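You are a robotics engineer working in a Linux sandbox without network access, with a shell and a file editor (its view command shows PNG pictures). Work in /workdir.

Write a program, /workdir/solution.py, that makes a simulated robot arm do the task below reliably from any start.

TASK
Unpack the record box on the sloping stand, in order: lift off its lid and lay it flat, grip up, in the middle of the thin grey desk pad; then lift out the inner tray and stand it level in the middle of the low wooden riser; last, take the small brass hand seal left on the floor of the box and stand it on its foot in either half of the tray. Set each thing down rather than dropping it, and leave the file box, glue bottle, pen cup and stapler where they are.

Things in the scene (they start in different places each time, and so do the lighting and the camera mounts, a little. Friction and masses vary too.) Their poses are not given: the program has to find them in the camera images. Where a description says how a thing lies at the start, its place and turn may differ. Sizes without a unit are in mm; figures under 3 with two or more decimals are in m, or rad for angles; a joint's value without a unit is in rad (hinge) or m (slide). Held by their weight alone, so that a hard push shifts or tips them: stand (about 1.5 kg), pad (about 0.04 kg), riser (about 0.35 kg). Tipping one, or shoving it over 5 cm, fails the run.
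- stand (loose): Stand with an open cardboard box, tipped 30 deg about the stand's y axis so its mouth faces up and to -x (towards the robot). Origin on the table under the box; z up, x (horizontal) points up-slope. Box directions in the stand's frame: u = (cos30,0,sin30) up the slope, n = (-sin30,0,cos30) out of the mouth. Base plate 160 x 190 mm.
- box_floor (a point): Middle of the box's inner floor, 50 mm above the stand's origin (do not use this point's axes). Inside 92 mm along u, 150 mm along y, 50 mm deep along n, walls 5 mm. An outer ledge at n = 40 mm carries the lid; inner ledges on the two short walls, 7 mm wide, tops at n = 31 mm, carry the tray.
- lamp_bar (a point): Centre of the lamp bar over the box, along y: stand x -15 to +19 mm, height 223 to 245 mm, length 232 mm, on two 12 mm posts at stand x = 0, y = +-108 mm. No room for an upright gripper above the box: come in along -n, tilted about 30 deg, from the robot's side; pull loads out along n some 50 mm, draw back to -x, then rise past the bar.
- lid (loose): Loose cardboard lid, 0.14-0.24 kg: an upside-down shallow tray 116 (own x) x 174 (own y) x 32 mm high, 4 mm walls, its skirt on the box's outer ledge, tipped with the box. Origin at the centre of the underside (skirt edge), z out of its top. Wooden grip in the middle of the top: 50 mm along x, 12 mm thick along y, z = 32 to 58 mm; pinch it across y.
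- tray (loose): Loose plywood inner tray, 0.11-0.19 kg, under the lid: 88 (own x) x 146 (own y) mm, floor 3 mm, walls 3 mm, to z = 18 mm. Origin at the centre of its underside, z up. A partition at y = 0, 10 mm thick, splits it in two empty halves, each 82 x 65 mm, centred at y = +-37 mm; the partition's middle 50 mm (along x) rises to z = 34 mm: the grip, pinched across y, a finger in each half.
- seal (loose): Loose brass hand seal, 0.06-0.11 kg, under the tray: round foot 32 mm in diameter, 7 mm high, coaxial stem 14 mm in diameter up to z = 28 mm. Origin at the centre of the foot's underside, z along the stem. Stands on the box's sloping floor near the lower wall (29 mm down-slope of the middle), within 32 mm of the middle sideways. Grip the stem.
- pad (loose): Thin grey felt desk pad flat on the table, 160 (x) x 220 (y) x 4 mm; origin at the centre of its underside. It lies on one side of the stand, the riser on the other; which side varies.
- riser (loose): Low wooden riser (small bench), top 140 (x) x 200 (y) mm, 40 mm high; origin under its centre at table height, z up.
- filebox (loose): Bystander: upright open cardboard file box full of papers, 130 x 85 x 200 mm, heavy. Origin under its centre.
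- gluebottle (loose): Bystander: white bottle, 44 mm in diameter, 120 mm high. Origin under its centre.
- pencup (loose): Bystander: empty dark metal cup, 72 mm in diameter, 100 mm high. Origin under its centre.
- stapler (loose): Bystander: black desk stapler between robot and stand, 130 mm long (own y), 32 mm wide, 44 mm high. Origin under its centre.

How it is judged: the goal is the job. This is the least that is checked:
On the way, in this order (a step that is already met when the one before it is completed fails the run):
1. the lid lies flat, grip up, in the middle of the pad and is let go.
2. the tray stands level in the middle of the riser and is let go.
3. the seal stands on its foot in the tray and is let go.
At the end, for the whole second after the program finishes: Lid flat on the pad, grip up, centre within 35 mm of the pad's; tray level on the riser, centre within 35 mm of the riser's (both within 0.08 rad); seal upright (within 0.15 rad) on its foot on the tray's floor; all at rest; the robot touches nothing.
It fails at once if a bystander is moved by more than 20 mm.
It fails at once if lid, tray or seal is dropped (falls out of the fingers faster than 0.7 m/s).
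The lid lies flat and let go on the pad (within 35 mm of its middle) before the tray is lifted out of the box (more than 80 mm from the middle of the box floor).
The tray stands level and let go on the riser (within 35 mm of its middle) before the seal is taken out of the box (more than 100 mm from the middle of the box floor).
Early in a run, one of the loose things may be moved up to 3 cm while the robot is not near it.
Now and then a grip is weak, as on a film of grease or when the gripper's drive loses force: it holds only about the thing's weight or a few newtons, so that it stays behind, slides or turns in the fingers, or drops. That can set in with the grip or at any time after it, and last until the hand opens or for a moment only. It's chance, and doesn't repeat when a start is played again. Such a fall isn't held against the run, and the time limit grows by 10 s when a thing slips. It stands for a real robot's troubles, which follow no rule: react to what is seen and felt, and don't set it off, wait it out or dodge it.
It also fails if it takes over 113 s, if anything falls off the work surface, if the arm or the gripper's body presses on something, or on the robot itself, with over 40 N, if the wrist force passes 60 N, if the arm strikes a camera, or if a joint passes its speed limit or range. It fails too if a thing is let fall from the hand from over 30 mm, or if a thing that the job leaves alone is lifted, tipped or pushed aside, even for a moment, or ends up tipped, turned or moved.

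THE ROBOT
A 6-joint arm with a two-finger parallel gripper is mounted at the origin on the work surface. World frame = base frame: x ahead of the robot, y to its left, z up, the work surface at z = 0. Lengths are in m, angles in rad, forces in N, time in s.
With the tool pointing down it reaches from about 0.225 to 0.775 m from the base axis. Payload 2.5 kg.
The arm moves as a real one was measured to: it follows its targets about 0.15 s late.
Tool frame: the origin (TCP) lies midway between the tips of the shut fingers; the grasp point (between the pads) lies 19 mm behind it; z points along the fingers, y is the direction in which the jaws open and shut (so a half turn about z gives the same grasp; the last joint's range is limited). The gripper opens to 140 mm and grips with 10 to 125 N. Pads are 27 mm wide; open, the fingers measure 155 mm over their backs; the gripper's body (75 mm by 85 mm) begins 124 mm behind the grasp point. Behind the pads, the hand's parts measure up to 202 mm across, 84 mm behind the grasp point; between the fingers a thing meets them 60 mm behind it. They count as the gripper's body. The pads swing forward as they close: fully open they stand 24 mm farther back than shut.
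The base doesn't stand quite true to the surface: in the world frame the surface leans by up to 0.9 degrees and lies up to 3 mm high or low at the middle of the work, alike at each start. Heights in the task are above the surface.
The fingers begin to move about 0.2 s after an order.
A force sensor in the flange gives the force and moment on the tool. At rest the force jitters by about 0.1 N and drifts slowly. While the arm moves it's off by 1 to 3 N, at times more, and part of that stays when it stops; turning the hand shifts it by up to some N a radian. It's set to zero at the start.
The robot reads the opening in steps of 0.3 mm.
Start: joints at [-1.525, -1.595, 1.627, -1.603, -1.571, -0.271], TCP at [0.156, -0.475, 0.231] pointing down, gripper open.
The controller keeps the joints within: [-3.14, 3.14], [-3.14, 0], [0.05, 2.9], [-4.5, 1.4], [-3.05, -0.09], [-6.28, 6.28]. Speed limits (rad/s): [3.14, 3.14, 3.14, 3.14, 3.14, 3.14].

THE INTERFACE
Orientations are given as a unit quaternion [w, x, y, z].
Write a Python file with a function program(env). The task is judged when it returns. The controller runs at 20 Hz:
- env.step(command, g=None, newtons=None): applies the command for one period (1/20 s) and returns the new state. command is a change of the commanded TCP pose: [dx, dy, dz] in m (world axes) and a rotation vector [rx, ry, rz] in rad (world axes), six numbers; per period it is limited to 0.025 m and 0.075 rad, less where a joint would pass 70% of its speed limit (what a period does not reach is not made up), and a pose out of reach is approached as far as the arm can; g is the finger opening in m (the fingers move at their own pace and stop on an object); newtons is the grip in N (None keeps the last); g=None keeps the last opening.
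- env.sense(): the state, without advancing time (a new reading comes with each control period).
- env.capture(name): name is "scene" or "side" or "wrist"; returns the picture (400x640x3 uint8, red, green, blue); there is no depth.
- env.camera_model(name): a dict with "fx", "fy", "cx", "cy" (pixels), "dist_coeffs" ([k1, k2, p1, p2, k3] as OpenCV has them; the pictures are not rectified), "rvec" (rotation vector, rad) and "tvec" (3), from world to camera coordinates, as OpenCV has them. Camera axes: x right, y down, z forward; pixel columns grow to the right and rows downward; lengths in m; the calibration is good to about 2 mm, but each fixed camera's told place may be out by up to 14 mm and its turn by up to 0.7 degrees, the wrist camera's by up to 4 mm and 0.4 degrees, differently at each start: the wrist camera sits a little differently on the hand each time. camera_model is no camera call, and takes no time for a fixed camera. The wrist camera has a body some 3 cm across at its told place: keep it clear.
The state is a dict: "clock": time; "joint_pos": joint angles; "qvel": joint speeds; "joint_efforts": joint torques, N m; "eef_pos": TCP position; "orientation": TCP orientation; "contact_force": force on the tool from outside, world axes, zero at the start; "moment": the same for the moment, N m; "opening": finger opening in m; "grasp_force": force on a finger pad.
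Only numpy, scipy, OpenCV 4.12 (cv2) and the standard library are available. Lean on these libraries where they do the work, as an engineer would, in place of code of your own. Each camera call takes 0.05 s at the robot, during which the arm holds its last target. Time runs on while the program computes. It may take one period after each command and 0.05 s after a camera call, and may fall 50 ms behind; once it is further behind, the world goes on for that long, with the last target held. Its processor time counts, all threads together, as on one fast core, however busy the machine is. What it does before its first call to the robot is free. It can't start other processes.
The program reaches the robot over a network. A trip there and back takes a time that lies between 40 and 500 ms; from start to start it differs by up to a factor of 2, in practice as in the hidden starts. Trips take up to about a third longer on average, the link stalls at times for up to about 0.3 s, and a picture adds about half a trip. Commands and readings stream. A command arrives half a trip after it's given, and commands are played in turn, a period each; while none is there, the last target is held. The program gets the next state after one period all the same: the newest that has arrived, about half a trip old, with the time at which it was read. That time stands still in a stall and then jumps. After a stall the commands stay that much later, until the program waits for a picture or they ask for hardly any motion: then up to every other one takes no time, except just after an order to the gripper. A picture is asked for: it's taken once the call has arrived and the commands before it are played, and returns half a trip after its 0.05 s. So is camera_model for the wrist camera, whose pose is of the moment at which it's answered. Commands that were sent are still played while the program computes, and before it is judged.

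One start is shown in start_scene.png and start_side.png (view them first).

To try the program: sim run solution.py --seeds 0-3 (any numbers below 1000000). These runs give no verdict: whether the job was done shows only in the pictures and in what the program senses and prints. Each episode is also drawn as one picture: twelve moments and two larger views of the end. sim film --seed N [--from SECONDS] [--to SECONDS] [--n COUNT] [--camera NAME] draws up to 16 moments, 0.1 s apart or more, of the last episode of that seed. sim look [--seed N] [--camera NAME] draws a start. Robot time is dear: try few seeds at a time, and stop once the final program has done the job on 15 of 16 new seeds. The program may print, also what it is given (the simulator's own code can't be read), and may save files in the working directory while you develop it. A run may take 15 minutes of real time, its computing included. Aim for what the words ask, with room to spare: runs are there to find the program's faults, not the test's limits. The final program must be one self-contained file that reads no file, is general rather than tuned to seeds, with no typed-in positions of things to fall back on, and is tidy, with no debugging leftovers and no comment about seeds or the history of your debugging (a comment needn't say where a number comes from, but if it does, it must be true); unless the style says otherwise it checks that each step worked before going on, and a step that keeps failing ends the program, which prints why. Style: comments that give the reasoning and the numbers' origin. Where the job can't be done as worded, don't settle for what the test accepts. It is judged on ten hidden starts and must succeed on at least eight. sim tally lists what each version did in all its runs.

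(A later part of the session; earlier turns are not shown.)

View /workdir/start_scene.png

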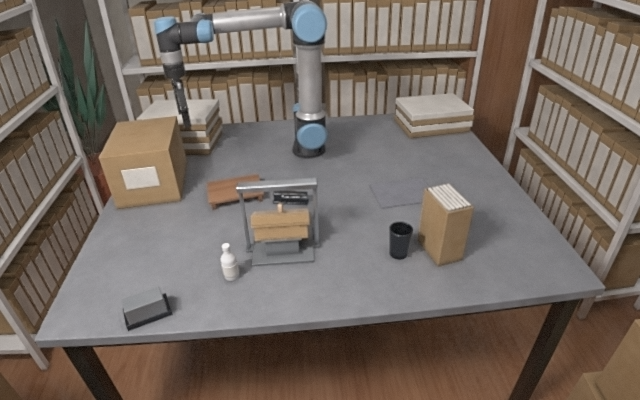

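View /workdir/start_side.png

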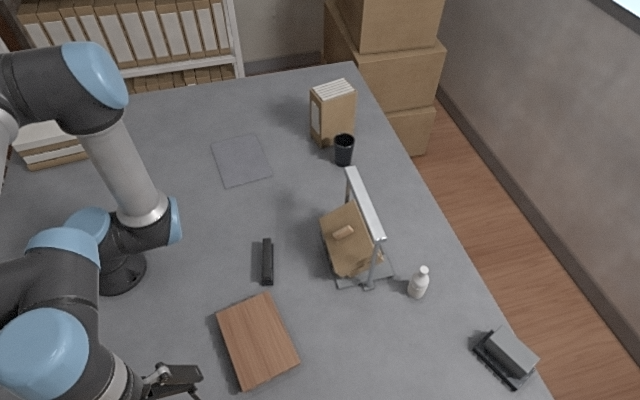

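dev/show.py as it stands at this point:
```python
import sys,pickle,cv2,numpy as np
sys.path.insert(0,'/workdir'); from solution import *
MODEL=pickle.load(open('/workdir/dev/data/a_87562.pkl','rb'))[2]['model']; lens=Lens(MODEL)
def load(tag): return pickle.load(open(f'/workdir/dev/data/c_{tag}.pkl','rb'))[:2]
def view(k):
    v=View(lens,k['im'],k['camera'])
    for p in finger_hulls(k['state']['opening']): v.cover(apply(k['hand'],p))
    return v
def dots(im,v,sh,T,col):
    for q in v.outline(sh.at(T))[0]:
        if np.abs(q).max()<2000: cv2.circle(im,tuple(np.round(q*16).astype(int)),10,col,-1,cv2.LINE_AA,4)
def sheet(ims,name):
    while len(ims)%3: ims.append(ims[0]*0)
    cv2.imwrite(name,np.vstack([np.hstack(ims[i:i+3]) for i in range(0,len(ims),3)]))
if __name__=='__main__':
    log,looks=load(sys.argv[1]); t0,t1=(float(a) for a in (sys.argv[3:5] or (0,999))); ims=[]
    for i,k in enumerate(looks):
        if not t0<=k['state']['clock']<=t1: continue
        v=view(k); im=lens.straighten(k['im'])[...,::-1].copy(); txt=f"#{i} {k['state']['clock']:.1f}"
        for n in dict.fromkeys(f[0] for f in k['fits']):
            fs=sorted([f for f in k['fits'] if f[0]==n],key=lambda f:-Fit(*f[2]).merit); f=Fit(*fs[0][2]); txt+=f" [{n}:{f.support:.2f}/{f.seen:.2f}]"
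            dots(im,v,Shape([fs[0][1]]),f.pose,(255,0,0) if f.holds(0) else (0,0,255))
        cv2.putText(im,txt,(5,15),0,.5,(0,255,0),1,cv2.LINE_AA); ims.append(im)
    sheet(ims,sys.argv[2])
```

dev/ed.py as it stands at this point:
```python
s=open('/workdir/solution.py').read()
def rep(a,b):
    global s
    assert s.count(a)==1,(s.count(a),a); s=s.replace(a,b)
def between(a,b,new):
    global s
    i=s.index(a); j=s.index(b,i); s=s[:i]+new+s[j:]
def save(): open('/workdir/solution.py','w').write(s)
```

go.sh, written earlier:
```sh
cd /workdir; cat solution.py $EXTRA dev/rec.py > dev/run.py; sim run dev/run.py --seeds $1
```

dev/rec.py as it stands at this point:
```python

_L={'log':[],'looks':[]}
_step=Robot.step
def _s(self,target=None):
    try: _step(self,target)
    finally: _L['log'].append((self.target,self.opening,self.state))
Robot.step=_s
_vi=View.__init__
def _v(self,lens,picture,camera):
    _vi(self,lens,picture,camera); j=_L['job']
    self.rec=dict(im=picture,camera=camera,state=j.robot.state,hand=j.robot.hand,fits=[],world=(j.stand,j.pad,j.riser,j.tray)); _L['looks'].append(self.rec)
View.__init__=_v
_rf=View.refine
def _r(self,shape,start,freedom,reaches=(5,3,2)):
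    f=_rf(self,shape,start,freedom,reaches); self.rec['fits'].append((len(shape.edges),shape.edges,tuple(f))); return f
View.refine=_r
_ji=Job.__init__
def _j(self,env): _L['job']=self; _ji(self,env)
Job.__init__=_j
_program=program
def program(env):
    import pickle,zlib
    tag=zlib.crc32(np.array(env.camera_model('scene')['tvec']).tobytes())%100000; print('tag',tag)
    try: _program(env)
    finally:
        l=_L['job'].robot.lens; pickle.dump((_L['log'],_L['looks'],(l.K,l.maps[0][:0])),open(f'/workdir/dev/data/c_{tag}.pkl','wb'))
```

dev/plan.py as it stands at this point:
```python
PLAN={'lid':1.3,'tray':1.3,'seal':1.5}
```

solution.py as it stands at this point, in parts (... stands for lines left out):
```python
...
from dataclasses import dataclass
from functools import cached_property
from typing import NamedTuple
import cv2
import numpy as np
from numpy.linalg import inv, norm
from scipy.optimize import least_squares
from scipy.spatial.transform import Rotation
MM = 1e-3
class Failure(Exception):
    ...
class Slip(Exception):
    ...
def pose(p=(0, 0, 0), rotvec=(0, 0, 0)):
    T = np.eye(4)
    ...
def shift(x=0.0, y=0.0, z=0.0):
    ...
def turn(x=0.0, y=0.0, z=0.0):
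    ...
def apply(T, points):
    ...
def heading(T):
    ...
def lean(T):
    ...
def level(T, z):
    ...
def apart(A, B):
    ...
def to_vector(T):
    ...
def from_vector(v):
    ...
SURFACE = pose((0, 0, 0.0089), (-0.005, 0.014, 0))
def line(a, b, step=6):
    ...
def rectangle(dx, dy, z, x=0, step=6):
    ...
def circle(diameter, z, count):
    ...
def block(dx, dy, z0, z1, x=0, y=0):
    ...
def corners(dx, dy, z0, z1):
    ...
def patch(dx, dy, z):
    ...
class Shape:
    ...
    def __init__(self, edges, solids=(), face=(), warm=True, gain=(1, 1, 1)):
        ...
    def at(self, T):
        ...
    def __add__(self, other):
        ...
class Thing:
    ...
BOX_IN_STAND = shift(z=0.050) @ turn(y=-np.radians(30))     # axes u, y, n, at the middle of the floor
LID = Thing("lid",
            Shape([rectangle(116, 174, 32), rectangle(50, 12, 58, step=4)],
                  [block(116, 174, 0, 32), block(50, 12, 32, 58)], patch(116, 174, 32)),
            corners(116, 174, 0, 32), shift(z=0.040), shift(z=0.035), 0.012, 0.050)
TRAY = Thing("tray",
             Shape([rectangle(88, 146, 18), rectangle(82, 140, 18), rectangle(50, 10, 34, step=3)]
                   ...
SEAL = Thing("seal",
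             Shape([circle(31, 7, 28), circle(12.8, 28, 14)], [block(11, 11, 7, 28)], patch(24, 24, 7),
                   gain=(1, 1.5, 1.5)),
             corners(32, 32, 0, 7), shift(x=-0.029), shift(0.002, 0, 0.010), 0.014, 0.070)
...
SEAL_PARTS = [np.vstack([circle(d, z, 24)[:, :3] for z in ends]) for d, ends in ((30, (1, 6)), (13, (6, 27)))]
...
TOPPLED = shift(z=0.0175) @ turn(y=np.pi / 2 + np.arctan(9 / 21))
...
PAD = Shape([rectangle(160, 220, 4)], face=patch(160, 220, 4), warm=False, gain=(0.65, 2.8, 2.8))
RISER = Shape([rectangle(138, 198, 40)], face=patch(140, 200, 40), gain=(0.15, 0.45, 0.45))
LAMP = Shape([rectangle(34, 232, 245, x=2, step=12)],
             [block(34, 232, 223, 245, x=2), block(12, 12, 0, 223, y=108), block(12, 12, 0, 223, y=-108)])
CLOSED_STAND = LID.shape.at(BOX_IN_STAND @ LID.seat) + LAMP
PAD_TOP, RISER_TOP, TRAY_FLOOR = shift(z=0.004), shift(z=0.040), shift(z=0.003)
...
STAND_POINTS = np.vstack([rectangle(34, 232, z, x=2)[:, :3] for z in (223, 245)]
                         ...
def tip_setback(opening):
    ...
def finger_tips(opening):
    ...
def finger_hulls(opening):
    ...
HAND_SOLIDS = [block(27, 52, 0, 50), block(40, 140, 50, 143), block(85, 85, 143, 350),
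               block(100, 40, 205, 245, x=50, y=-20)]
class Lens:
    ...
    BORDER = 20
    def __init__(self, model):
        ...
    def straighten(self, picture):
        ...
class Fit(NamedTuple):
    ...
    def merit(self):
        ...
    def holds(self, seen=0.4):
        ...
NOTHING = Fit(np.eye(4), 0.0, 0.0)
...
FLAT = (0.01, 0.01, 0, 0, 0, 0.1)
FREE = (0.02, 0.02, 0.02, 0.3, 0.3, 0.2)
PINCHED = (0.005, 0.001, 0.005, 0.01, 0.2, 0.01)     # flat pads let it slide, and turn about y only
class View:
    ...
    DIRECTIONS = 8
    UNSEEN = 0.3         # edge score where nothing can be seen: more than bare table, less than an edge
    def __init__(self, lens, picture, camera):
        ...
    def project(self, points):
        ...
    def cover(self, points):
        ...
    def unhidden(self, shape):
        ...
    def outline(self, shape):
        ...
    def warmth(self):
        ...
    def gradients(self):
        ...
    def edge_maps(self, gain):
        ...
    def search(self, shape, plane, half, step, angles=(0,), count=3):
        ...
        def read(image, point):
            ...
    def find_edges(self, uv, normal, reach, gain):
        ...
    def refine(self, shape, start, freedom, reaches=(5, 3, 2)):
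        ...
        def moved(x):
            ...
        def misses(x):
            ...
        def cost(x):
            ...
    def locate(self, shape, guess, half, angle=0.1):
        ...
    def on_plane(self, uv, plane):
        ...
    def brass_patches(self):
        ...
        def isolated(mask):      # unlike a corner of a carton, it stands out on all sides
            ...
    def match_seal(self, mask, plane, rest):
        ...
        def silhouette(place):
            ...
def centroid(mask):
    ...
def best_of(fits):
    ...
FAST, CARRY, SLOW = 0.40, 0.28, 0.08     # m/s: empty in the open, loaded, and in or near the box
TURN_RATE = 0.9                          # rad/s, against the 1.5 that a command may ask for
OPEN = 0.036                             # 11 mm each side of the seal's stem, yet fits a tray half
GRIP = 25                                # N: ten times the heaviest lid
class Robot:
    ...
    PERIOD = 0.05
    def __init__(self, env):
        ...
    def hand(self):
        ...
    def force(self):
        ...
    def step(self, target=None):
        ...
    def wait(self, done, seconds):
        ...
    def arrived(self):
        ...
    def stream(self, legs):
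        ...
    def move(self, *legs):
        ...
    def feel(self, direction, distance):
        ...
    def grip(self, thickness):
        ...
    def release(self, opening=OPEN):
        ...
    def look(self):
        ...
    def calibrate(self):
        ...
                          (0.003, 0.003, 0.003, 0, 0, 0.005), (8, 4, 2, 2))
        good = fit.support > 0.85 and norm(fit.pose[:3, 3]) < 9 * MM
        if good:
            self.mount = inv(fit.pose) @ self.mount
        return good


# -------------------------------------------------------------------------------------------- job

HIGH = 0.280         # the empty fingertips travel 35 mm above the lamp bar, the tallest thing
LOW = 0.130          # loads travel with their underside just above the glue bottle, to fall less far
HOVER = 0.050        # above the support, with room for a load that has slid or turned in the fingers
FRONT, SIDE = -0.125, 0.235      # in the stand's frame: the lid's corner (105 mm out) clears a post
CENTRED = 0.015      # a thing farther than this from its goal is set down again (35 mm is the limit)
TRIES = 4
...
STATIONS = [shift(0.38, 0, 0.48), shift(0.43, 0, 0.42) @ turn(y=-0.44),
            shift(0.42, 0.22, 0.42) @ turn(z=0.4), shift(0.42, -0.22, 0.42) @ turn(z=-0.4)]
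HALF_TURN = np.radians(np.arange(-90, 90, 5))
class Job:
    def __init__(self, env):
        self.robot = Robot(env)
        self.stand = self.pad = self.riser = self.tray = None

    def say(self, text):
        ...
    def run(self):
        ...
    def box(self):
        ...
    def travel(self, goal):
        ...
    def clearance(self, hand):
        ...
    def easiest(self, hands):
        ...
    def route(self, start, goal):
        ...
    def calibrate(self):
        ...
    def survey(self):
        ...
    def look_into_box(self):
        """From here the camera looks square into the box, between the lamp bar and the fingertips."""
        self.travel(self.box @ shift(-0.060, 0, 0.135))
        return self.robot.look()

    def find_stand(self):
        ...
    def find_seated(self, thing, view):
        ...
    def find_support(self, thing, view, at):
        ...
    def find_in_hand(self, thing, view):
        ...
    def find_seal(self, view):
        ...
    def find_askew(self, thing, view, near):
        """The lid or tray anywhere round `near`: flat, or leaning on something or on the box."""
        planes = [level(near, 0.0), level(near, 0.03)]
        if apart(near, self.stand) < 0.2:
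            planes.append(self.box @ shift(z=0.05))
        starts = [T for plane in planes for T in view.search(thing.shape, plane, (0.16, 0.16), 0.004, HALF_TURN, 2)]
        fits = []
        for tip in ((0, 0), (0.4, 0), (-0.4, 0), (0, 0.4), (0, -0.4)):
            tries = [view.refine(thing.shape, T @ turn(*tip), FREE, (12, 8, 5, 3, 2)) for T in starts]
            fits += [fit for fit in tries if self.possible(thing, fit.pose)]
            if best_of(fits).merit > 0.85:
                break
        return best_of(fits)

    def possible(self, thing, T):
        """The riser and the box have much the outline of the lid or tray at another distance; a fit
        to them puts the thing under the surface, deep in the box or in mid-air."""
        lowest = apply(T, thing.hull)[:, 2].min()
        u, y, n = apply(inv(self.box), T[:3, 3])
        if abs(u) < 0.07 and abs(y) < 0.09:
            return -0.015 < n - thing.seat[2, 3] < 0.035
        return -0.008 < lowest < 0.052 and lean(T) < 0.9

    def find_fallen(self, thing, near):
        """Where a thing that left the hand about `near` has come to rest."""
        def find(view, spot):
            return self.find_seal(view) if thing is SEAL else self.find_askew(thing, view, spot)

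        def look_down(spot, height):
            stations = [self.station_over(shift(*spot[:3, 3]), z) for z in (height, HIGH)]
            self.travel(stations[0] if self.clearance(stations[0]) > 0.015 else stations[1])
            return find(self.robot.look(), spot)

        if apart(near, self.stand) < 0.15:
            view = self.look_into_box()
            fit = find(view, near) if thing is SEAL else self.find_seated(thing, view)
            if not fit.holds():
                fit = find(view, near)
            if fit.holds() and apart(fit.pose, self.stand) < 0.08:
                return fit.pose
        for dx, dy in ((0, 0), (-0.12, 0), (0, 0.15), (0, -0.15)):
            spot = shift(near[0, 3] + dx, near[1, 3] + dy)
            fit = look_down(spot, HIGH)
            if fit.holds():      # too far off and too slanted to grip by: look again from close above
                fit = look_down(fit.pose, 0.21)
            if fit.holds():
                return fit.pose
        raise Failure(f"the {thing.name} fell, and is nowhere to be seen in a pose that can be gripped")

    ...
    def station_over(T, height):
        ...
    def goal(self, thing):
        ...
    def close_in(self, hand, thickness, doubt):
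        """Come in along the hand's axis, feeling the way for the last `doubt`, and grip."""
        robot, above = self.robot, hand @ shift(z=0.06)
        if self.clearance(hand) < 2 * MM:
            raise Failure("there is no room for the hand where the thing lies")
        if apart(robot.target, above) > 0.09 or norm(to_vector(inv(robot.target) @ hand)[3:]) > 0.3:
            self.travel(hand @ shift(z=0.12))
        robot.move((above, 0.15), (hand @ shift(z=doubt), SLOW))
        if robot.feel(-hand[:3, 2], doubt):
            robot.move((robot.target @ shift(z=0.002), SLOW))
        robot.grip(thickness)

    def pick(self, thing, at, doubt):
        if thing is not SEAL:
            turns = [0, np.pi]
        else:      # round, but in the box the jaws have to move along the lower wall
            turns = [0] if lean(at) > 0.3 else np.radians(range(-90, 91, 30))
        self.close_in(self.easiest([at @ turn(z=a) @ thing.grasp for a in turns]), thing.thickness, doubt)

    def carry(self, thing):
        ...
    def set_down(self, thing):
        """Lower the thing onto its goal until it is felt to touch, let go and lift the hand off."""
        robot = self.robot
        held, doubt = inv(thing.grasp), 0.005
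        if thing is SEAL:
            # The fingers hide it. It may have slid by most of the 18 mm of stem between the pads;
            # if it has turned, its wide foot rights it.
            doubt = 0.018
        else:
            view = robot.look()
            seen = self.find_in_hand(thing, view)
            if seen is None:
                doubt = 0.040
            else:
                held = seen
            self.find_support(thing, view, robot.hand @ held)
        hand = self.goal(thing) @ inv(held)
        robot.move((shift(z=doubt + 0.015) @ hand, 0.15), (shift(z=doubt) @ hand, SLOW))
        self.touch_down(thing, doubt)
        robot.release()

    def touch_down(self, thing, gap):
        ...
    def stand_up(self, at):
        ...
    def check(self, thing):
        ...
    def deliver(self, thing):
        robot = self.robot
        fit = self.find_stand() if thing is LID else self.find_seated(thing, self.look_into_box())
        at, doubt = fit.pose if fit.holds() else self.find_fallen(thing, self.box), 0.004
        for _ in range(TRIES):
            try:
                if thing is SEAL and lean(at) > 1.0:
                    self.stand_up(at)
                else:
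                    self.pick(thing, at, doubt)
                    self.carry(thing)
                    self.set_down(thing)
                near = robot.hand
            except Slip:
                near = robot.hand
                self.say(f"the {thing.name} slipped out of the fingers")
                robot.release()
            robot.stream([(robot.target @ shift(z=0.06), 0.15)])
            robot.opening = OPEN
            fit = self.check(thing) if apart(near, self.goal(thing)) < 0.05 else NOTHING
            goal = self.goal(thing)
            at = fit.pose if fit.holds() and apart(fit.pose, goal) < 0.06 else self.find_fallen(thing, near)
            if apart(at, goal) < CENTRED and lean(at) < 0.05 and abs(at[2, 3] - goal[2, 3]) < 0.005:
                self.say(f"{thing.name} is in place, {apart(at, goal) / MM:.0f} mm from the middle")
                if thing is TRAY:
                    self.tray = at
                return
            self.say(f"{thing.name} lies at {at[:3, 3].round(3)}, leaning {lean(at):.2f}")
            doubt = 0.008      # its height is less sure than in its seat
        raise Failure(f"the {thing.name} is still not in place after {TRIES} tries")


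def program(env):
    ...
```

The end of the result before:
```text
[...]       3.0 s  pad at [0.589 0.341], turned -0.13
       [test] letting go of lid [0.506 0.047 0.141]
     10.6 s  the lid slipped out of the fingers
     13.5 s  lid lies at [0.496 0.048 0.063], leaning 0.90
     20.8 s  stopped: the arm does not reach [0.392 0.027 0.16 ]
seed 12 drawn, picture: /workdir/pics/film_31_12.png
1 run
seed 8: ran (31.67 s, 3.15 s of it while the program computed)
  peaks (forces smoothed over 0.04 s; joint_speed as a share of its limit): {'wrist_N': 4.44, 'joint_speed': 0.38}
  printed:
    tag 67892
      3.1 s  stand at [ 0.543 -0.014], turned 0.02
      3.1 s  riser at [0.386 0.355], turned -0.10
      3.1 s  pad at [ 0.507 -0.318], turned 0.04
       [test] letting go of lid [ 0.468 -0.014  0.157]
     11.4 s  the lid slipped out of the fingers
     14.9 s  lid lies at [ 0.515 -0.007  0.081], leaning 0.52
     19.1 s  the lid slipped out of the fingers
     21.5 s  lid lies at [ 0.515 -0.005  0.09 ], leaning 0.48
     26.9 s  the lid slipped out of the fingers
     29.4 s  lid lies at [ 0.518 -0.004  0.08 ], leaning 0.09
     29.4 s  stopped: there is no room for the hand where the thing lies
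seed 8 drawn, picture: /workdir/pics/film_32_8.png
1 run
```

```bash
cd /workdir; python3 dev/show.py 95653 a.png 12 37;  python3 dev/show.py 66611 b.png 12 37; python3 dev/show.py 67892 c.png 12 37; python3 -c "
import cv2,numpy as np
cv2.imwrite('m1.png',np.vstack([cv2.imread(f) for f in ('a.png','b.png','c.png')]))"; rm a.png b.png c.png; cp dev/data/c_67892.pkl dev/data/c_drop2.pkl;  cp dev/data/c_66611.pkl dev/data/c_drop3.pkl; cp dev/data/c_95653.pkl dev/data/c_drop4.pkl; sim film --seed 8 --from 10.6 --to 12.1 --n 12 --camera side
```

View /workdir/m1.png

View /workdir/pics/film_32_8.png

View /workdir/pics/film_31_12.png

```text
picture: /workdir/pics/part_2_8.png
```

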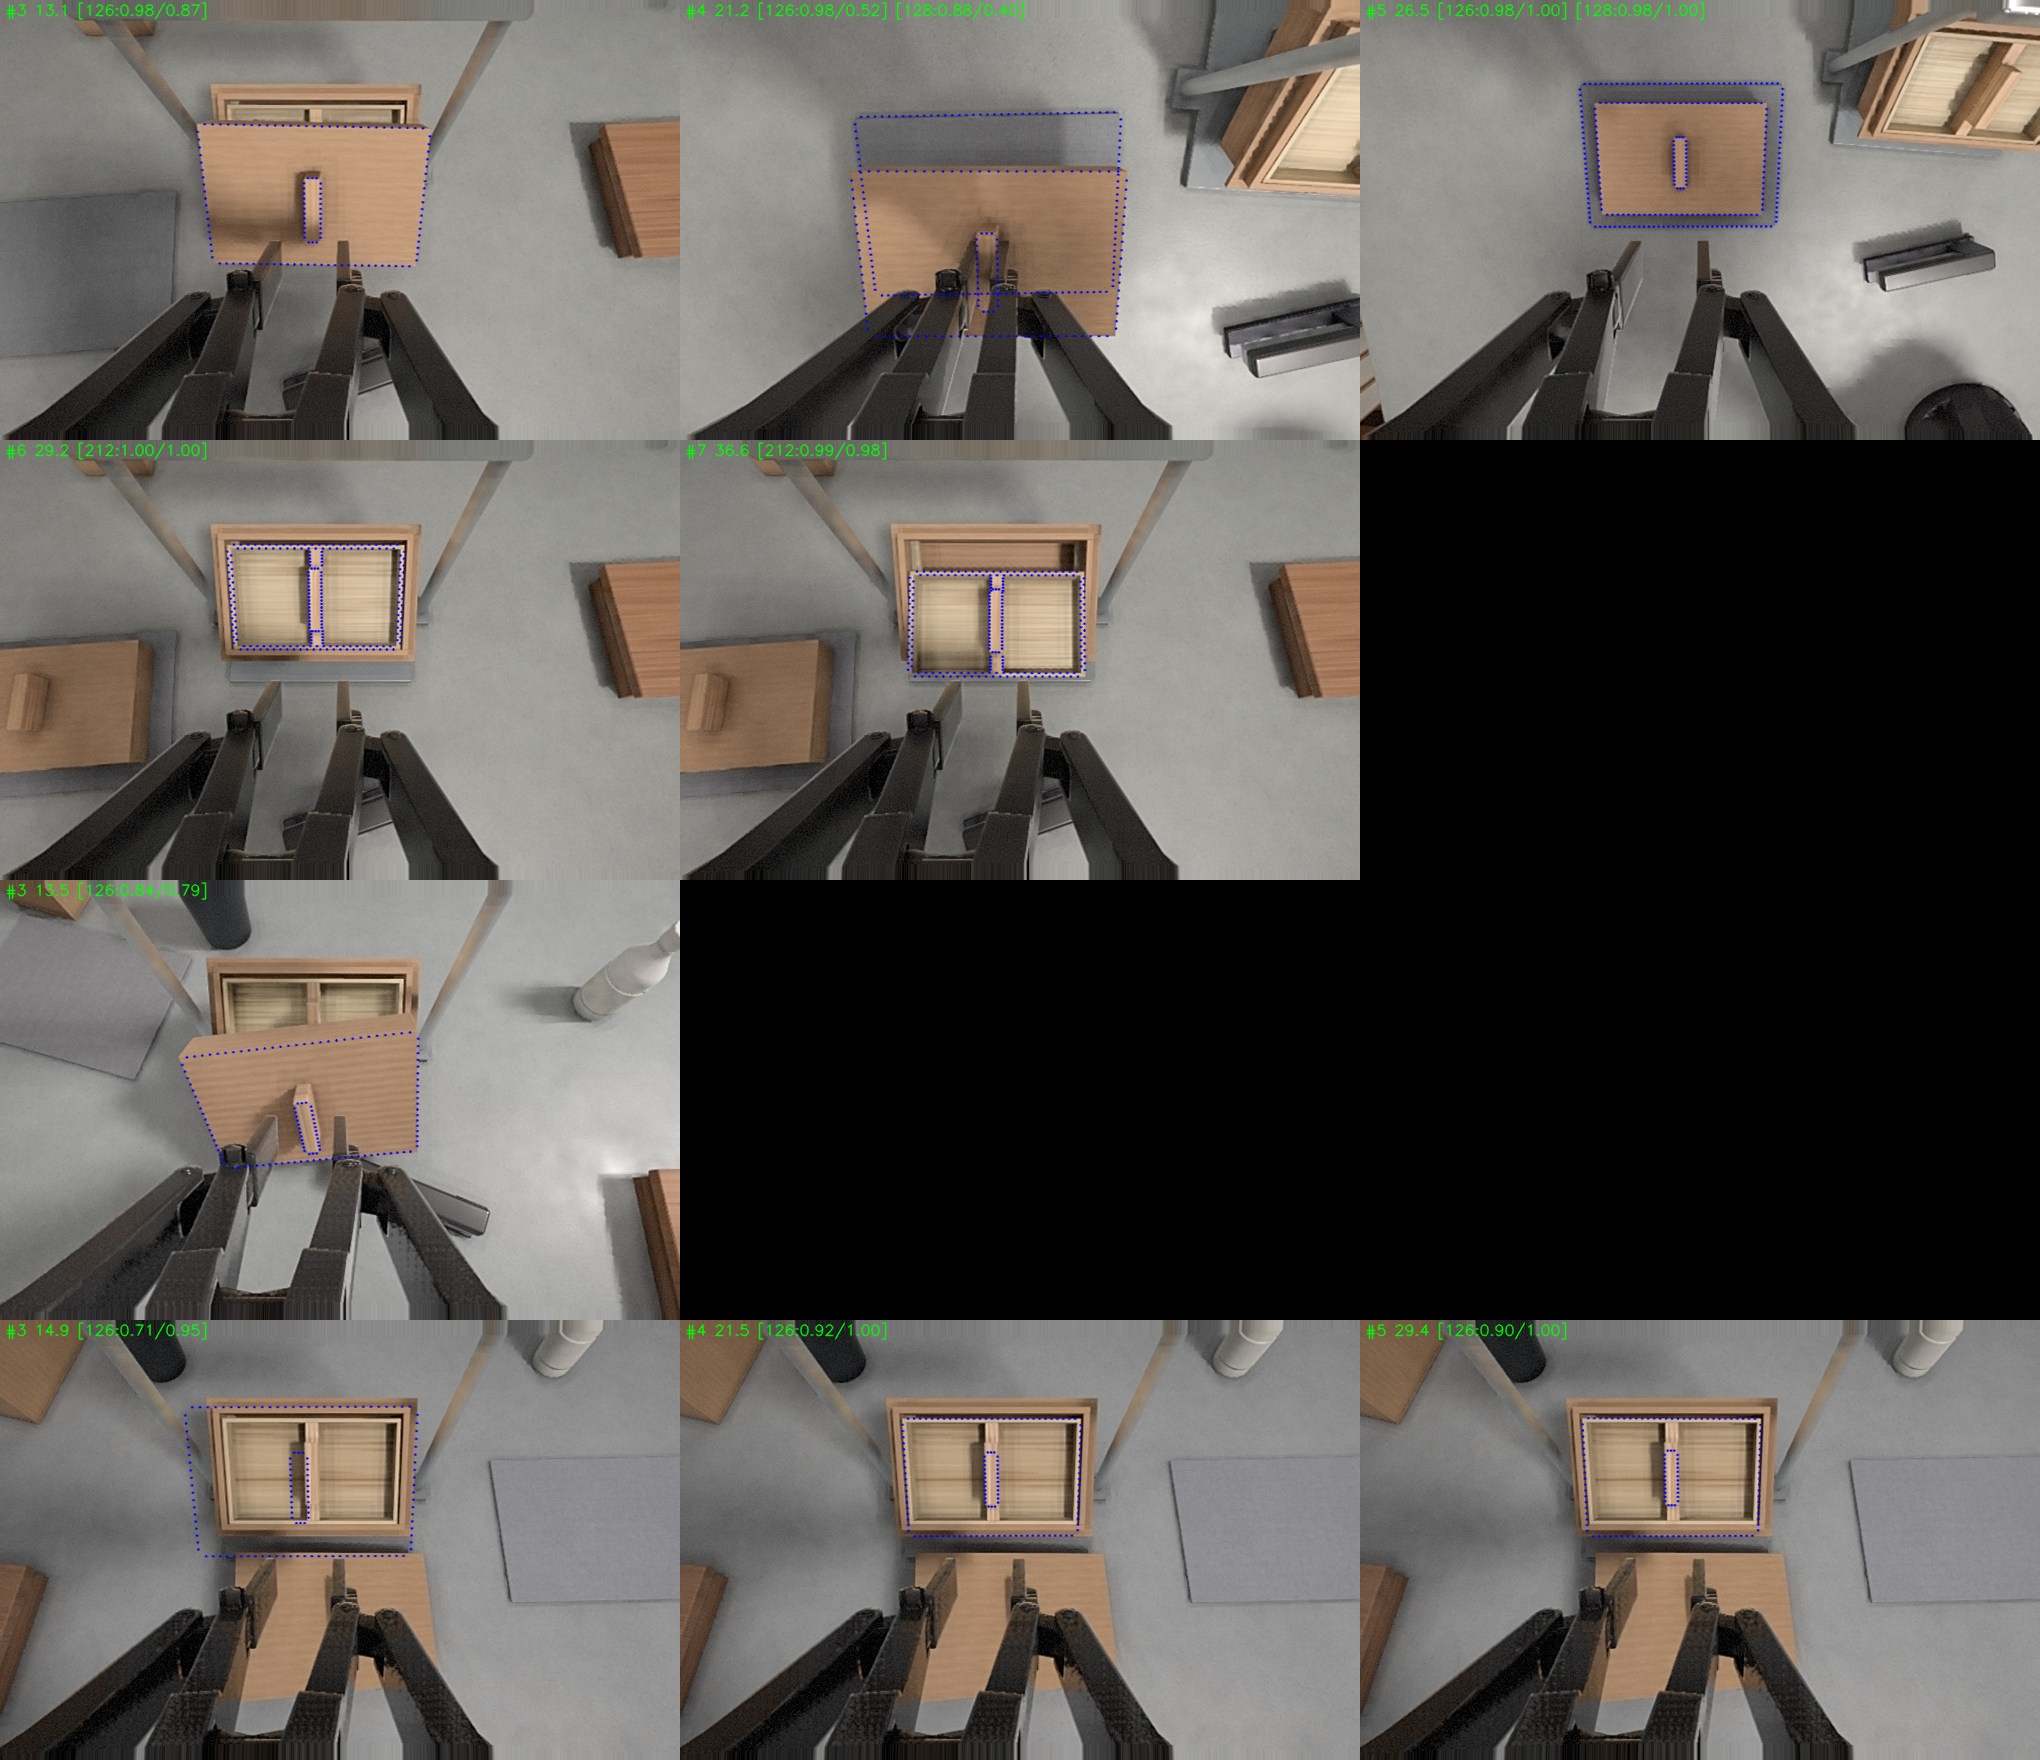

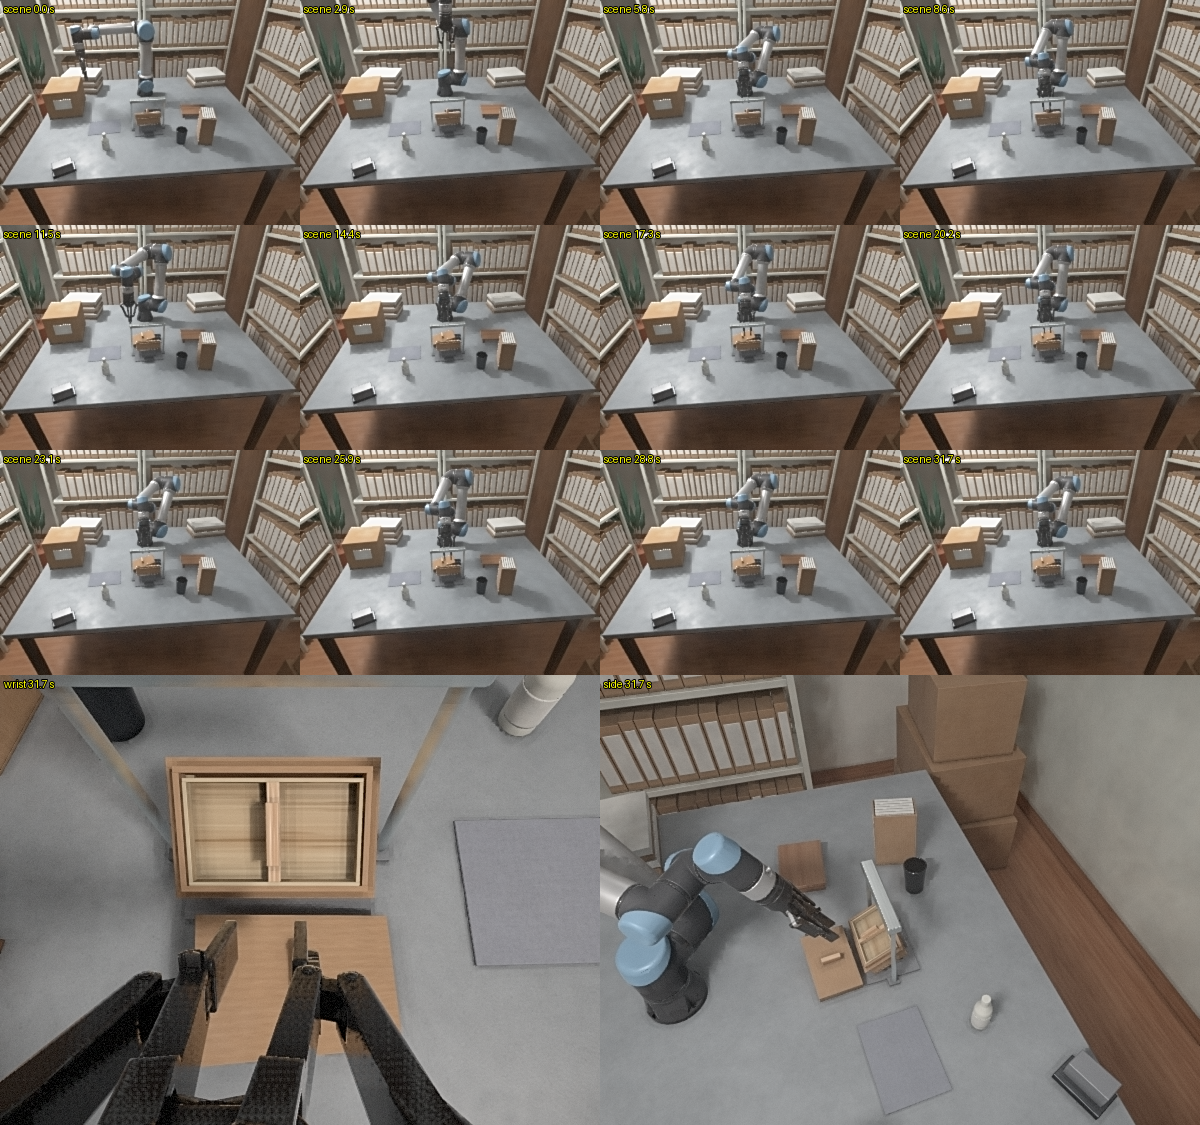

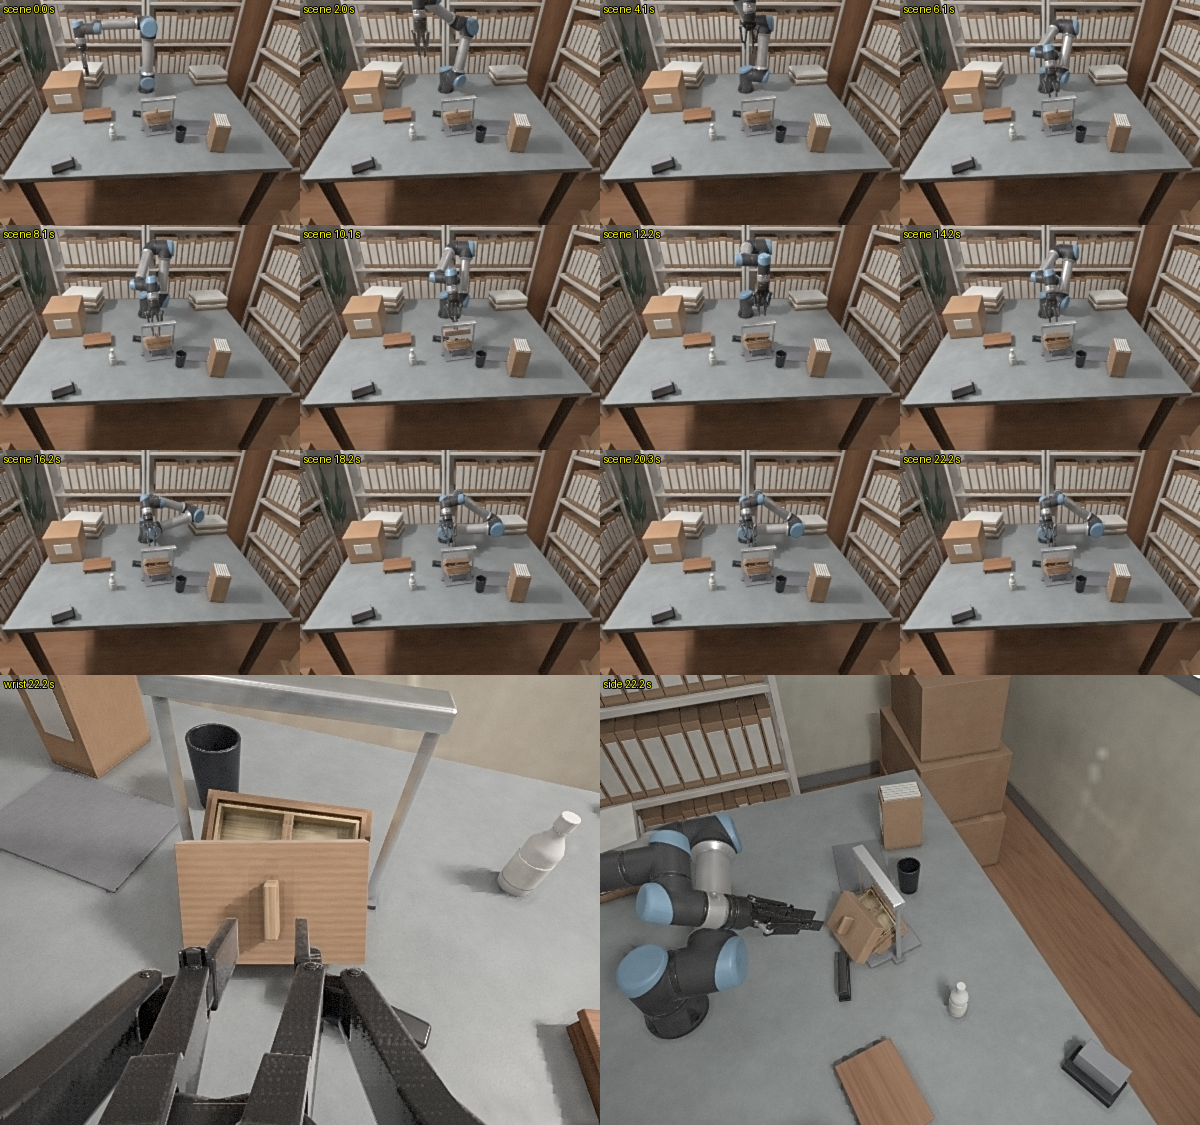

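```bash
cd /workdir; python3 - <<'E'
import sys; sys.path.insert(0,'/workdir/dev')
from ed import *
rep('''# -------------------------------------------------------------------------------------------- job
''','''def reachable(hand, back=0.0):
    """Whether the wrist stays clear of the base's axis, with the hand drawn back that far. By the
    start pose the arm has a UR5e's sizes: the wrist lies 344 mm behind the TCP, and cannot come
    within 133 mm of the axis."""
    return norm(apply(hand, (0, 0, 0.344 + back))[:2]) > 0.18


def righted(hand, angle):
    """The hand turned by the angle about its jaws' axis, towards upright."""
    return hand @ turn(y=np.copysign(angle, hand[2, 0]))


# -------------------------------------------------------------------------------------------- job
''')
rep('''        self.travel(self.box @ shift(-0.060, 0, 0.135))
''','''        stations = [righted(self.box @ shift(-0.060, 0, 0.135), a) for a in np.radians(range(0, 13, 3))]
        self.travel(next(filter(reachable, stations), stations[-1]))
''')
rep('''            self.travel(hand @ shift(z=0.12))
        robot.move((above''','''            self.travel(hand @ shift(z=0.12) if reachable(hand, 0.12) else above)
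        robot.move((above''')
rep('''        self.close_in(self.easiest([at @ turn(z=a) @ thing.grasp for a in turns]), thing.thickness, doubt)
''','''        square = self.easiest([at @ turn(z=a) @ thing.grasp for a in turns])
        # A thing that leans far towards the robot is gripped at a slant, and higher up by the
        # dip of the pads' corner.
        hands = [righted(square @ shift(z=0.0135 * np.sin(a)), a) for a in np.radians(range(0, 36, 5))]
        self.close_in(next((H for H in hands if reachable(H, 0.06)), hands[-1]), thing.thickness, doubt)
''')
rep('''        hand = self.goal(thing) @ inv(held)
''','''        # The hand leans to bring the thing level, but by 15 deg at most away from the robot, which
        # keeps the camera above the file box; the thing then lands on an edge and settles.
        goal = self.goal(thing)
        hand = goal @ turn(y=min(0, np.radians(15) + to_vector(held)[4])) @ inv(held)
        hand[2, 3] += goal[2, 3] - apply(hand @ held, thing.hull)[:, 2].min()
''')
rep('''            if best_of(fits).merit > 0.85:
                break
        return best_of(fits)
''','''            if best_of(fits).merit > 0.9:
                break
        return best_of(fit for fit in fits if fit.support > 0.78)      # six freedoms fit clutter more easily
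''')
rep("and lean(T) < 0.9","and lean(T) < 1.2")
between("        def find(view, spot):","        for dx, dy in ((0, 0), (-0.12",'''        def find(view, spot):
            if thing is SEAL:
                return self.find_seal(view)
            # Lid and tray have like outlines and grips: hide the one that is known to be in its place.
            if thing is TRAY:
                view.cover(apply(self.placed[LID], LID.hull))
            elif view.locate(TRAY.shape, self.box @ TRAY.seat, (0.008, 0.008), 0).support > 0.85:
                view.cover(apply(self.box, corners(116, 174, 40, 50)))
            return self.find_askew(thing, view, spot)

        def look_down(spot, height):
            stations = [self.station_over(shift(*spot[:3, 3]), z) for z in (height, HIGH)]
            self.travel(stations[0] if self.clearance(stations[0]) > 0.015 else stations[1])
            return find(self.robot.look(), spot)

        if apart(near, self.stand) < 0.15:
            view = self.look_into_box()
            fit = self.find_seated(thing, view) if thing is not SEAL else NOTHING
            if fit.support < 0.85:
                fit = find(view, near)
            if fit.holds() and apart(fit.pose, self.stand) < 0.08:
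                return fit.pose
''')
import ed
ed.s=ed.s.replace("self.stand = self.pad = self.riser = self.tray = None","self.stand = self.pad = self.riser = None\n        self.placed = {}         # poses of the things that are in place").replace('''                if thing is TRAY:
                    self.tray = at
''','''                self.placed[thing] = at
''').replace("self.tray","self.placed[TRAY]")
save()
E
sed -i 's/j.riser,j.tray)/j.riser,j.placed.get(TRAY))/' dev/rec.py
echo "PLAN={'lid':.9,'tray':.9,'seal':1.0}" > dev/plan.py; EXTRA="dev/plan.py dev/drop.py" bash dev/go.sh 12;  echo "PLAN={'lid':1.3,'tray':1.3,'seal':1.5}" > dev/plan.py; EXTRA="dev/plan.py dev/drop.py" bash dev/go.sh 8; echo "PLAN={'lid':(.75,1),'tray':(.8,1),'seal':(1.0,1)}" > dev/plan.py; EXTRA="dev/plan.py dev/drop.py" bash dev/go.sh 13
```

```text
seed 12: ran (50.91 s, 7.72 s of it while the program computed)
  peaks (forces smoothed over 0.04 s; joint_speed as a share of its limit): {'wrist_N': 7.06, 'joint_speed': 0.56}
  printed:
    tag 66611
      3.0 s  stand at [0.562 0.054], turned 0.16
      3.0 s  riser at [ 0.42  -0.376], turned 0.14
      3.0 s  pad at [0.589 0.341], turned -0.13
       [test] letting go of lid [0.507 0.047 0.14 ]
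     10.3 s  the lid slipped out of the fingers
     13.2 s  lid lies at [0.496 0.048 0.063], leaning 0.90
     24.9 s  lid touches +0.1 mm from the expected height
     27.5 s  lid is in place, 1 mm from the middle
       [test] letting go of tray [0.524 0.049 0.108]
     35.2 s  the tray slipped out of the fingers
     48.8 s  stopped: the tray fell, and is nowhere to be seen in a pose that can be gripped
seed 12 drawn, picture: /workdir/pics/film_33_12.png
1 run
seed 8: ran (46.33 s, 3.28 s of it while the program computed)
  peaks (forces smoothed over 0.04 s; joint_speed as a share of its limit): {'wrist_N': 12.95, 'joint_speed': 0.38}
  printed:
    tag 67892
      3.0 s  stand at [ 0.543 -0.014], turned 0.02
      3.0 s  riser at [0.386 0.355], turned -0.10
      3.0 s  pad at [ 0.508 -0.319], turned 0.02
       [test] letting go of lid [ 0.468 -0.014  0.157]
     11.0 s  the lid slipped out of the fingers
     19.0 s  lid lies at [ 0.401 -0.035  0.022], leaning 0.26
     29.5 s  lid touches +0.7 mm from the expected height
     32.1 s  lid is in place, 3 mm from the middle
       [test] letting go of tray [ 0.484 -0.014  0.126]
     40.1 s  the tray slipped out of the fingers
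     44.6 s  tray lies at [ 0.42  -0.008  0.003], leaning 0.08
     44.6 s  stopped: there is no room for the hand where the thing lies
seed 8 drawn, picture: /workdir/pics/film_34_8.png
1 run
seed 13: ran (66.62 s, 2.23 s of it while the program computed)
  peaks (forces smoothed over 0.04 s; joint_speed as a share of its limit): {'wrist_N': 11.55, 'joint_speed': 0.46}
  printed:
    tag 13820
      5.7 s  stand at [0.706 0.137], turned 0.29
      5.7 s  riser at [0.468 0.174], turned -0.00
      5.7 s  pad at [ 0.476 -0.396], turned -0.01
       [test] letting go of lid [0.658 0.126 0.124]
     19.5 s  lid touches +0.8 mm from the expected height
     22.5 s  lid is in place, 0 mm from the middle
       [test] letting go of tray [0.676 0.131 0.096]
     30.8 s  the tray slipped out of the fingers
     33.5 s  tray lies at [0.686 0.134 0.078], leaning 0.52
     44.5 s  tray touches +0.3 mm from the expected height
     47.6 s  tray is in place, 1 mm from the middle
       [test] letting go of seal [0.661 0.123 0.073]
     62.3 s  seal touches +3.4 mm from the expected height
     65.1 s  seal is in place, 1 mm from the middle
     65.1 s  done
seed 13 drawn, picture: /workdir/pics/film_35_13.png
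1 run
```

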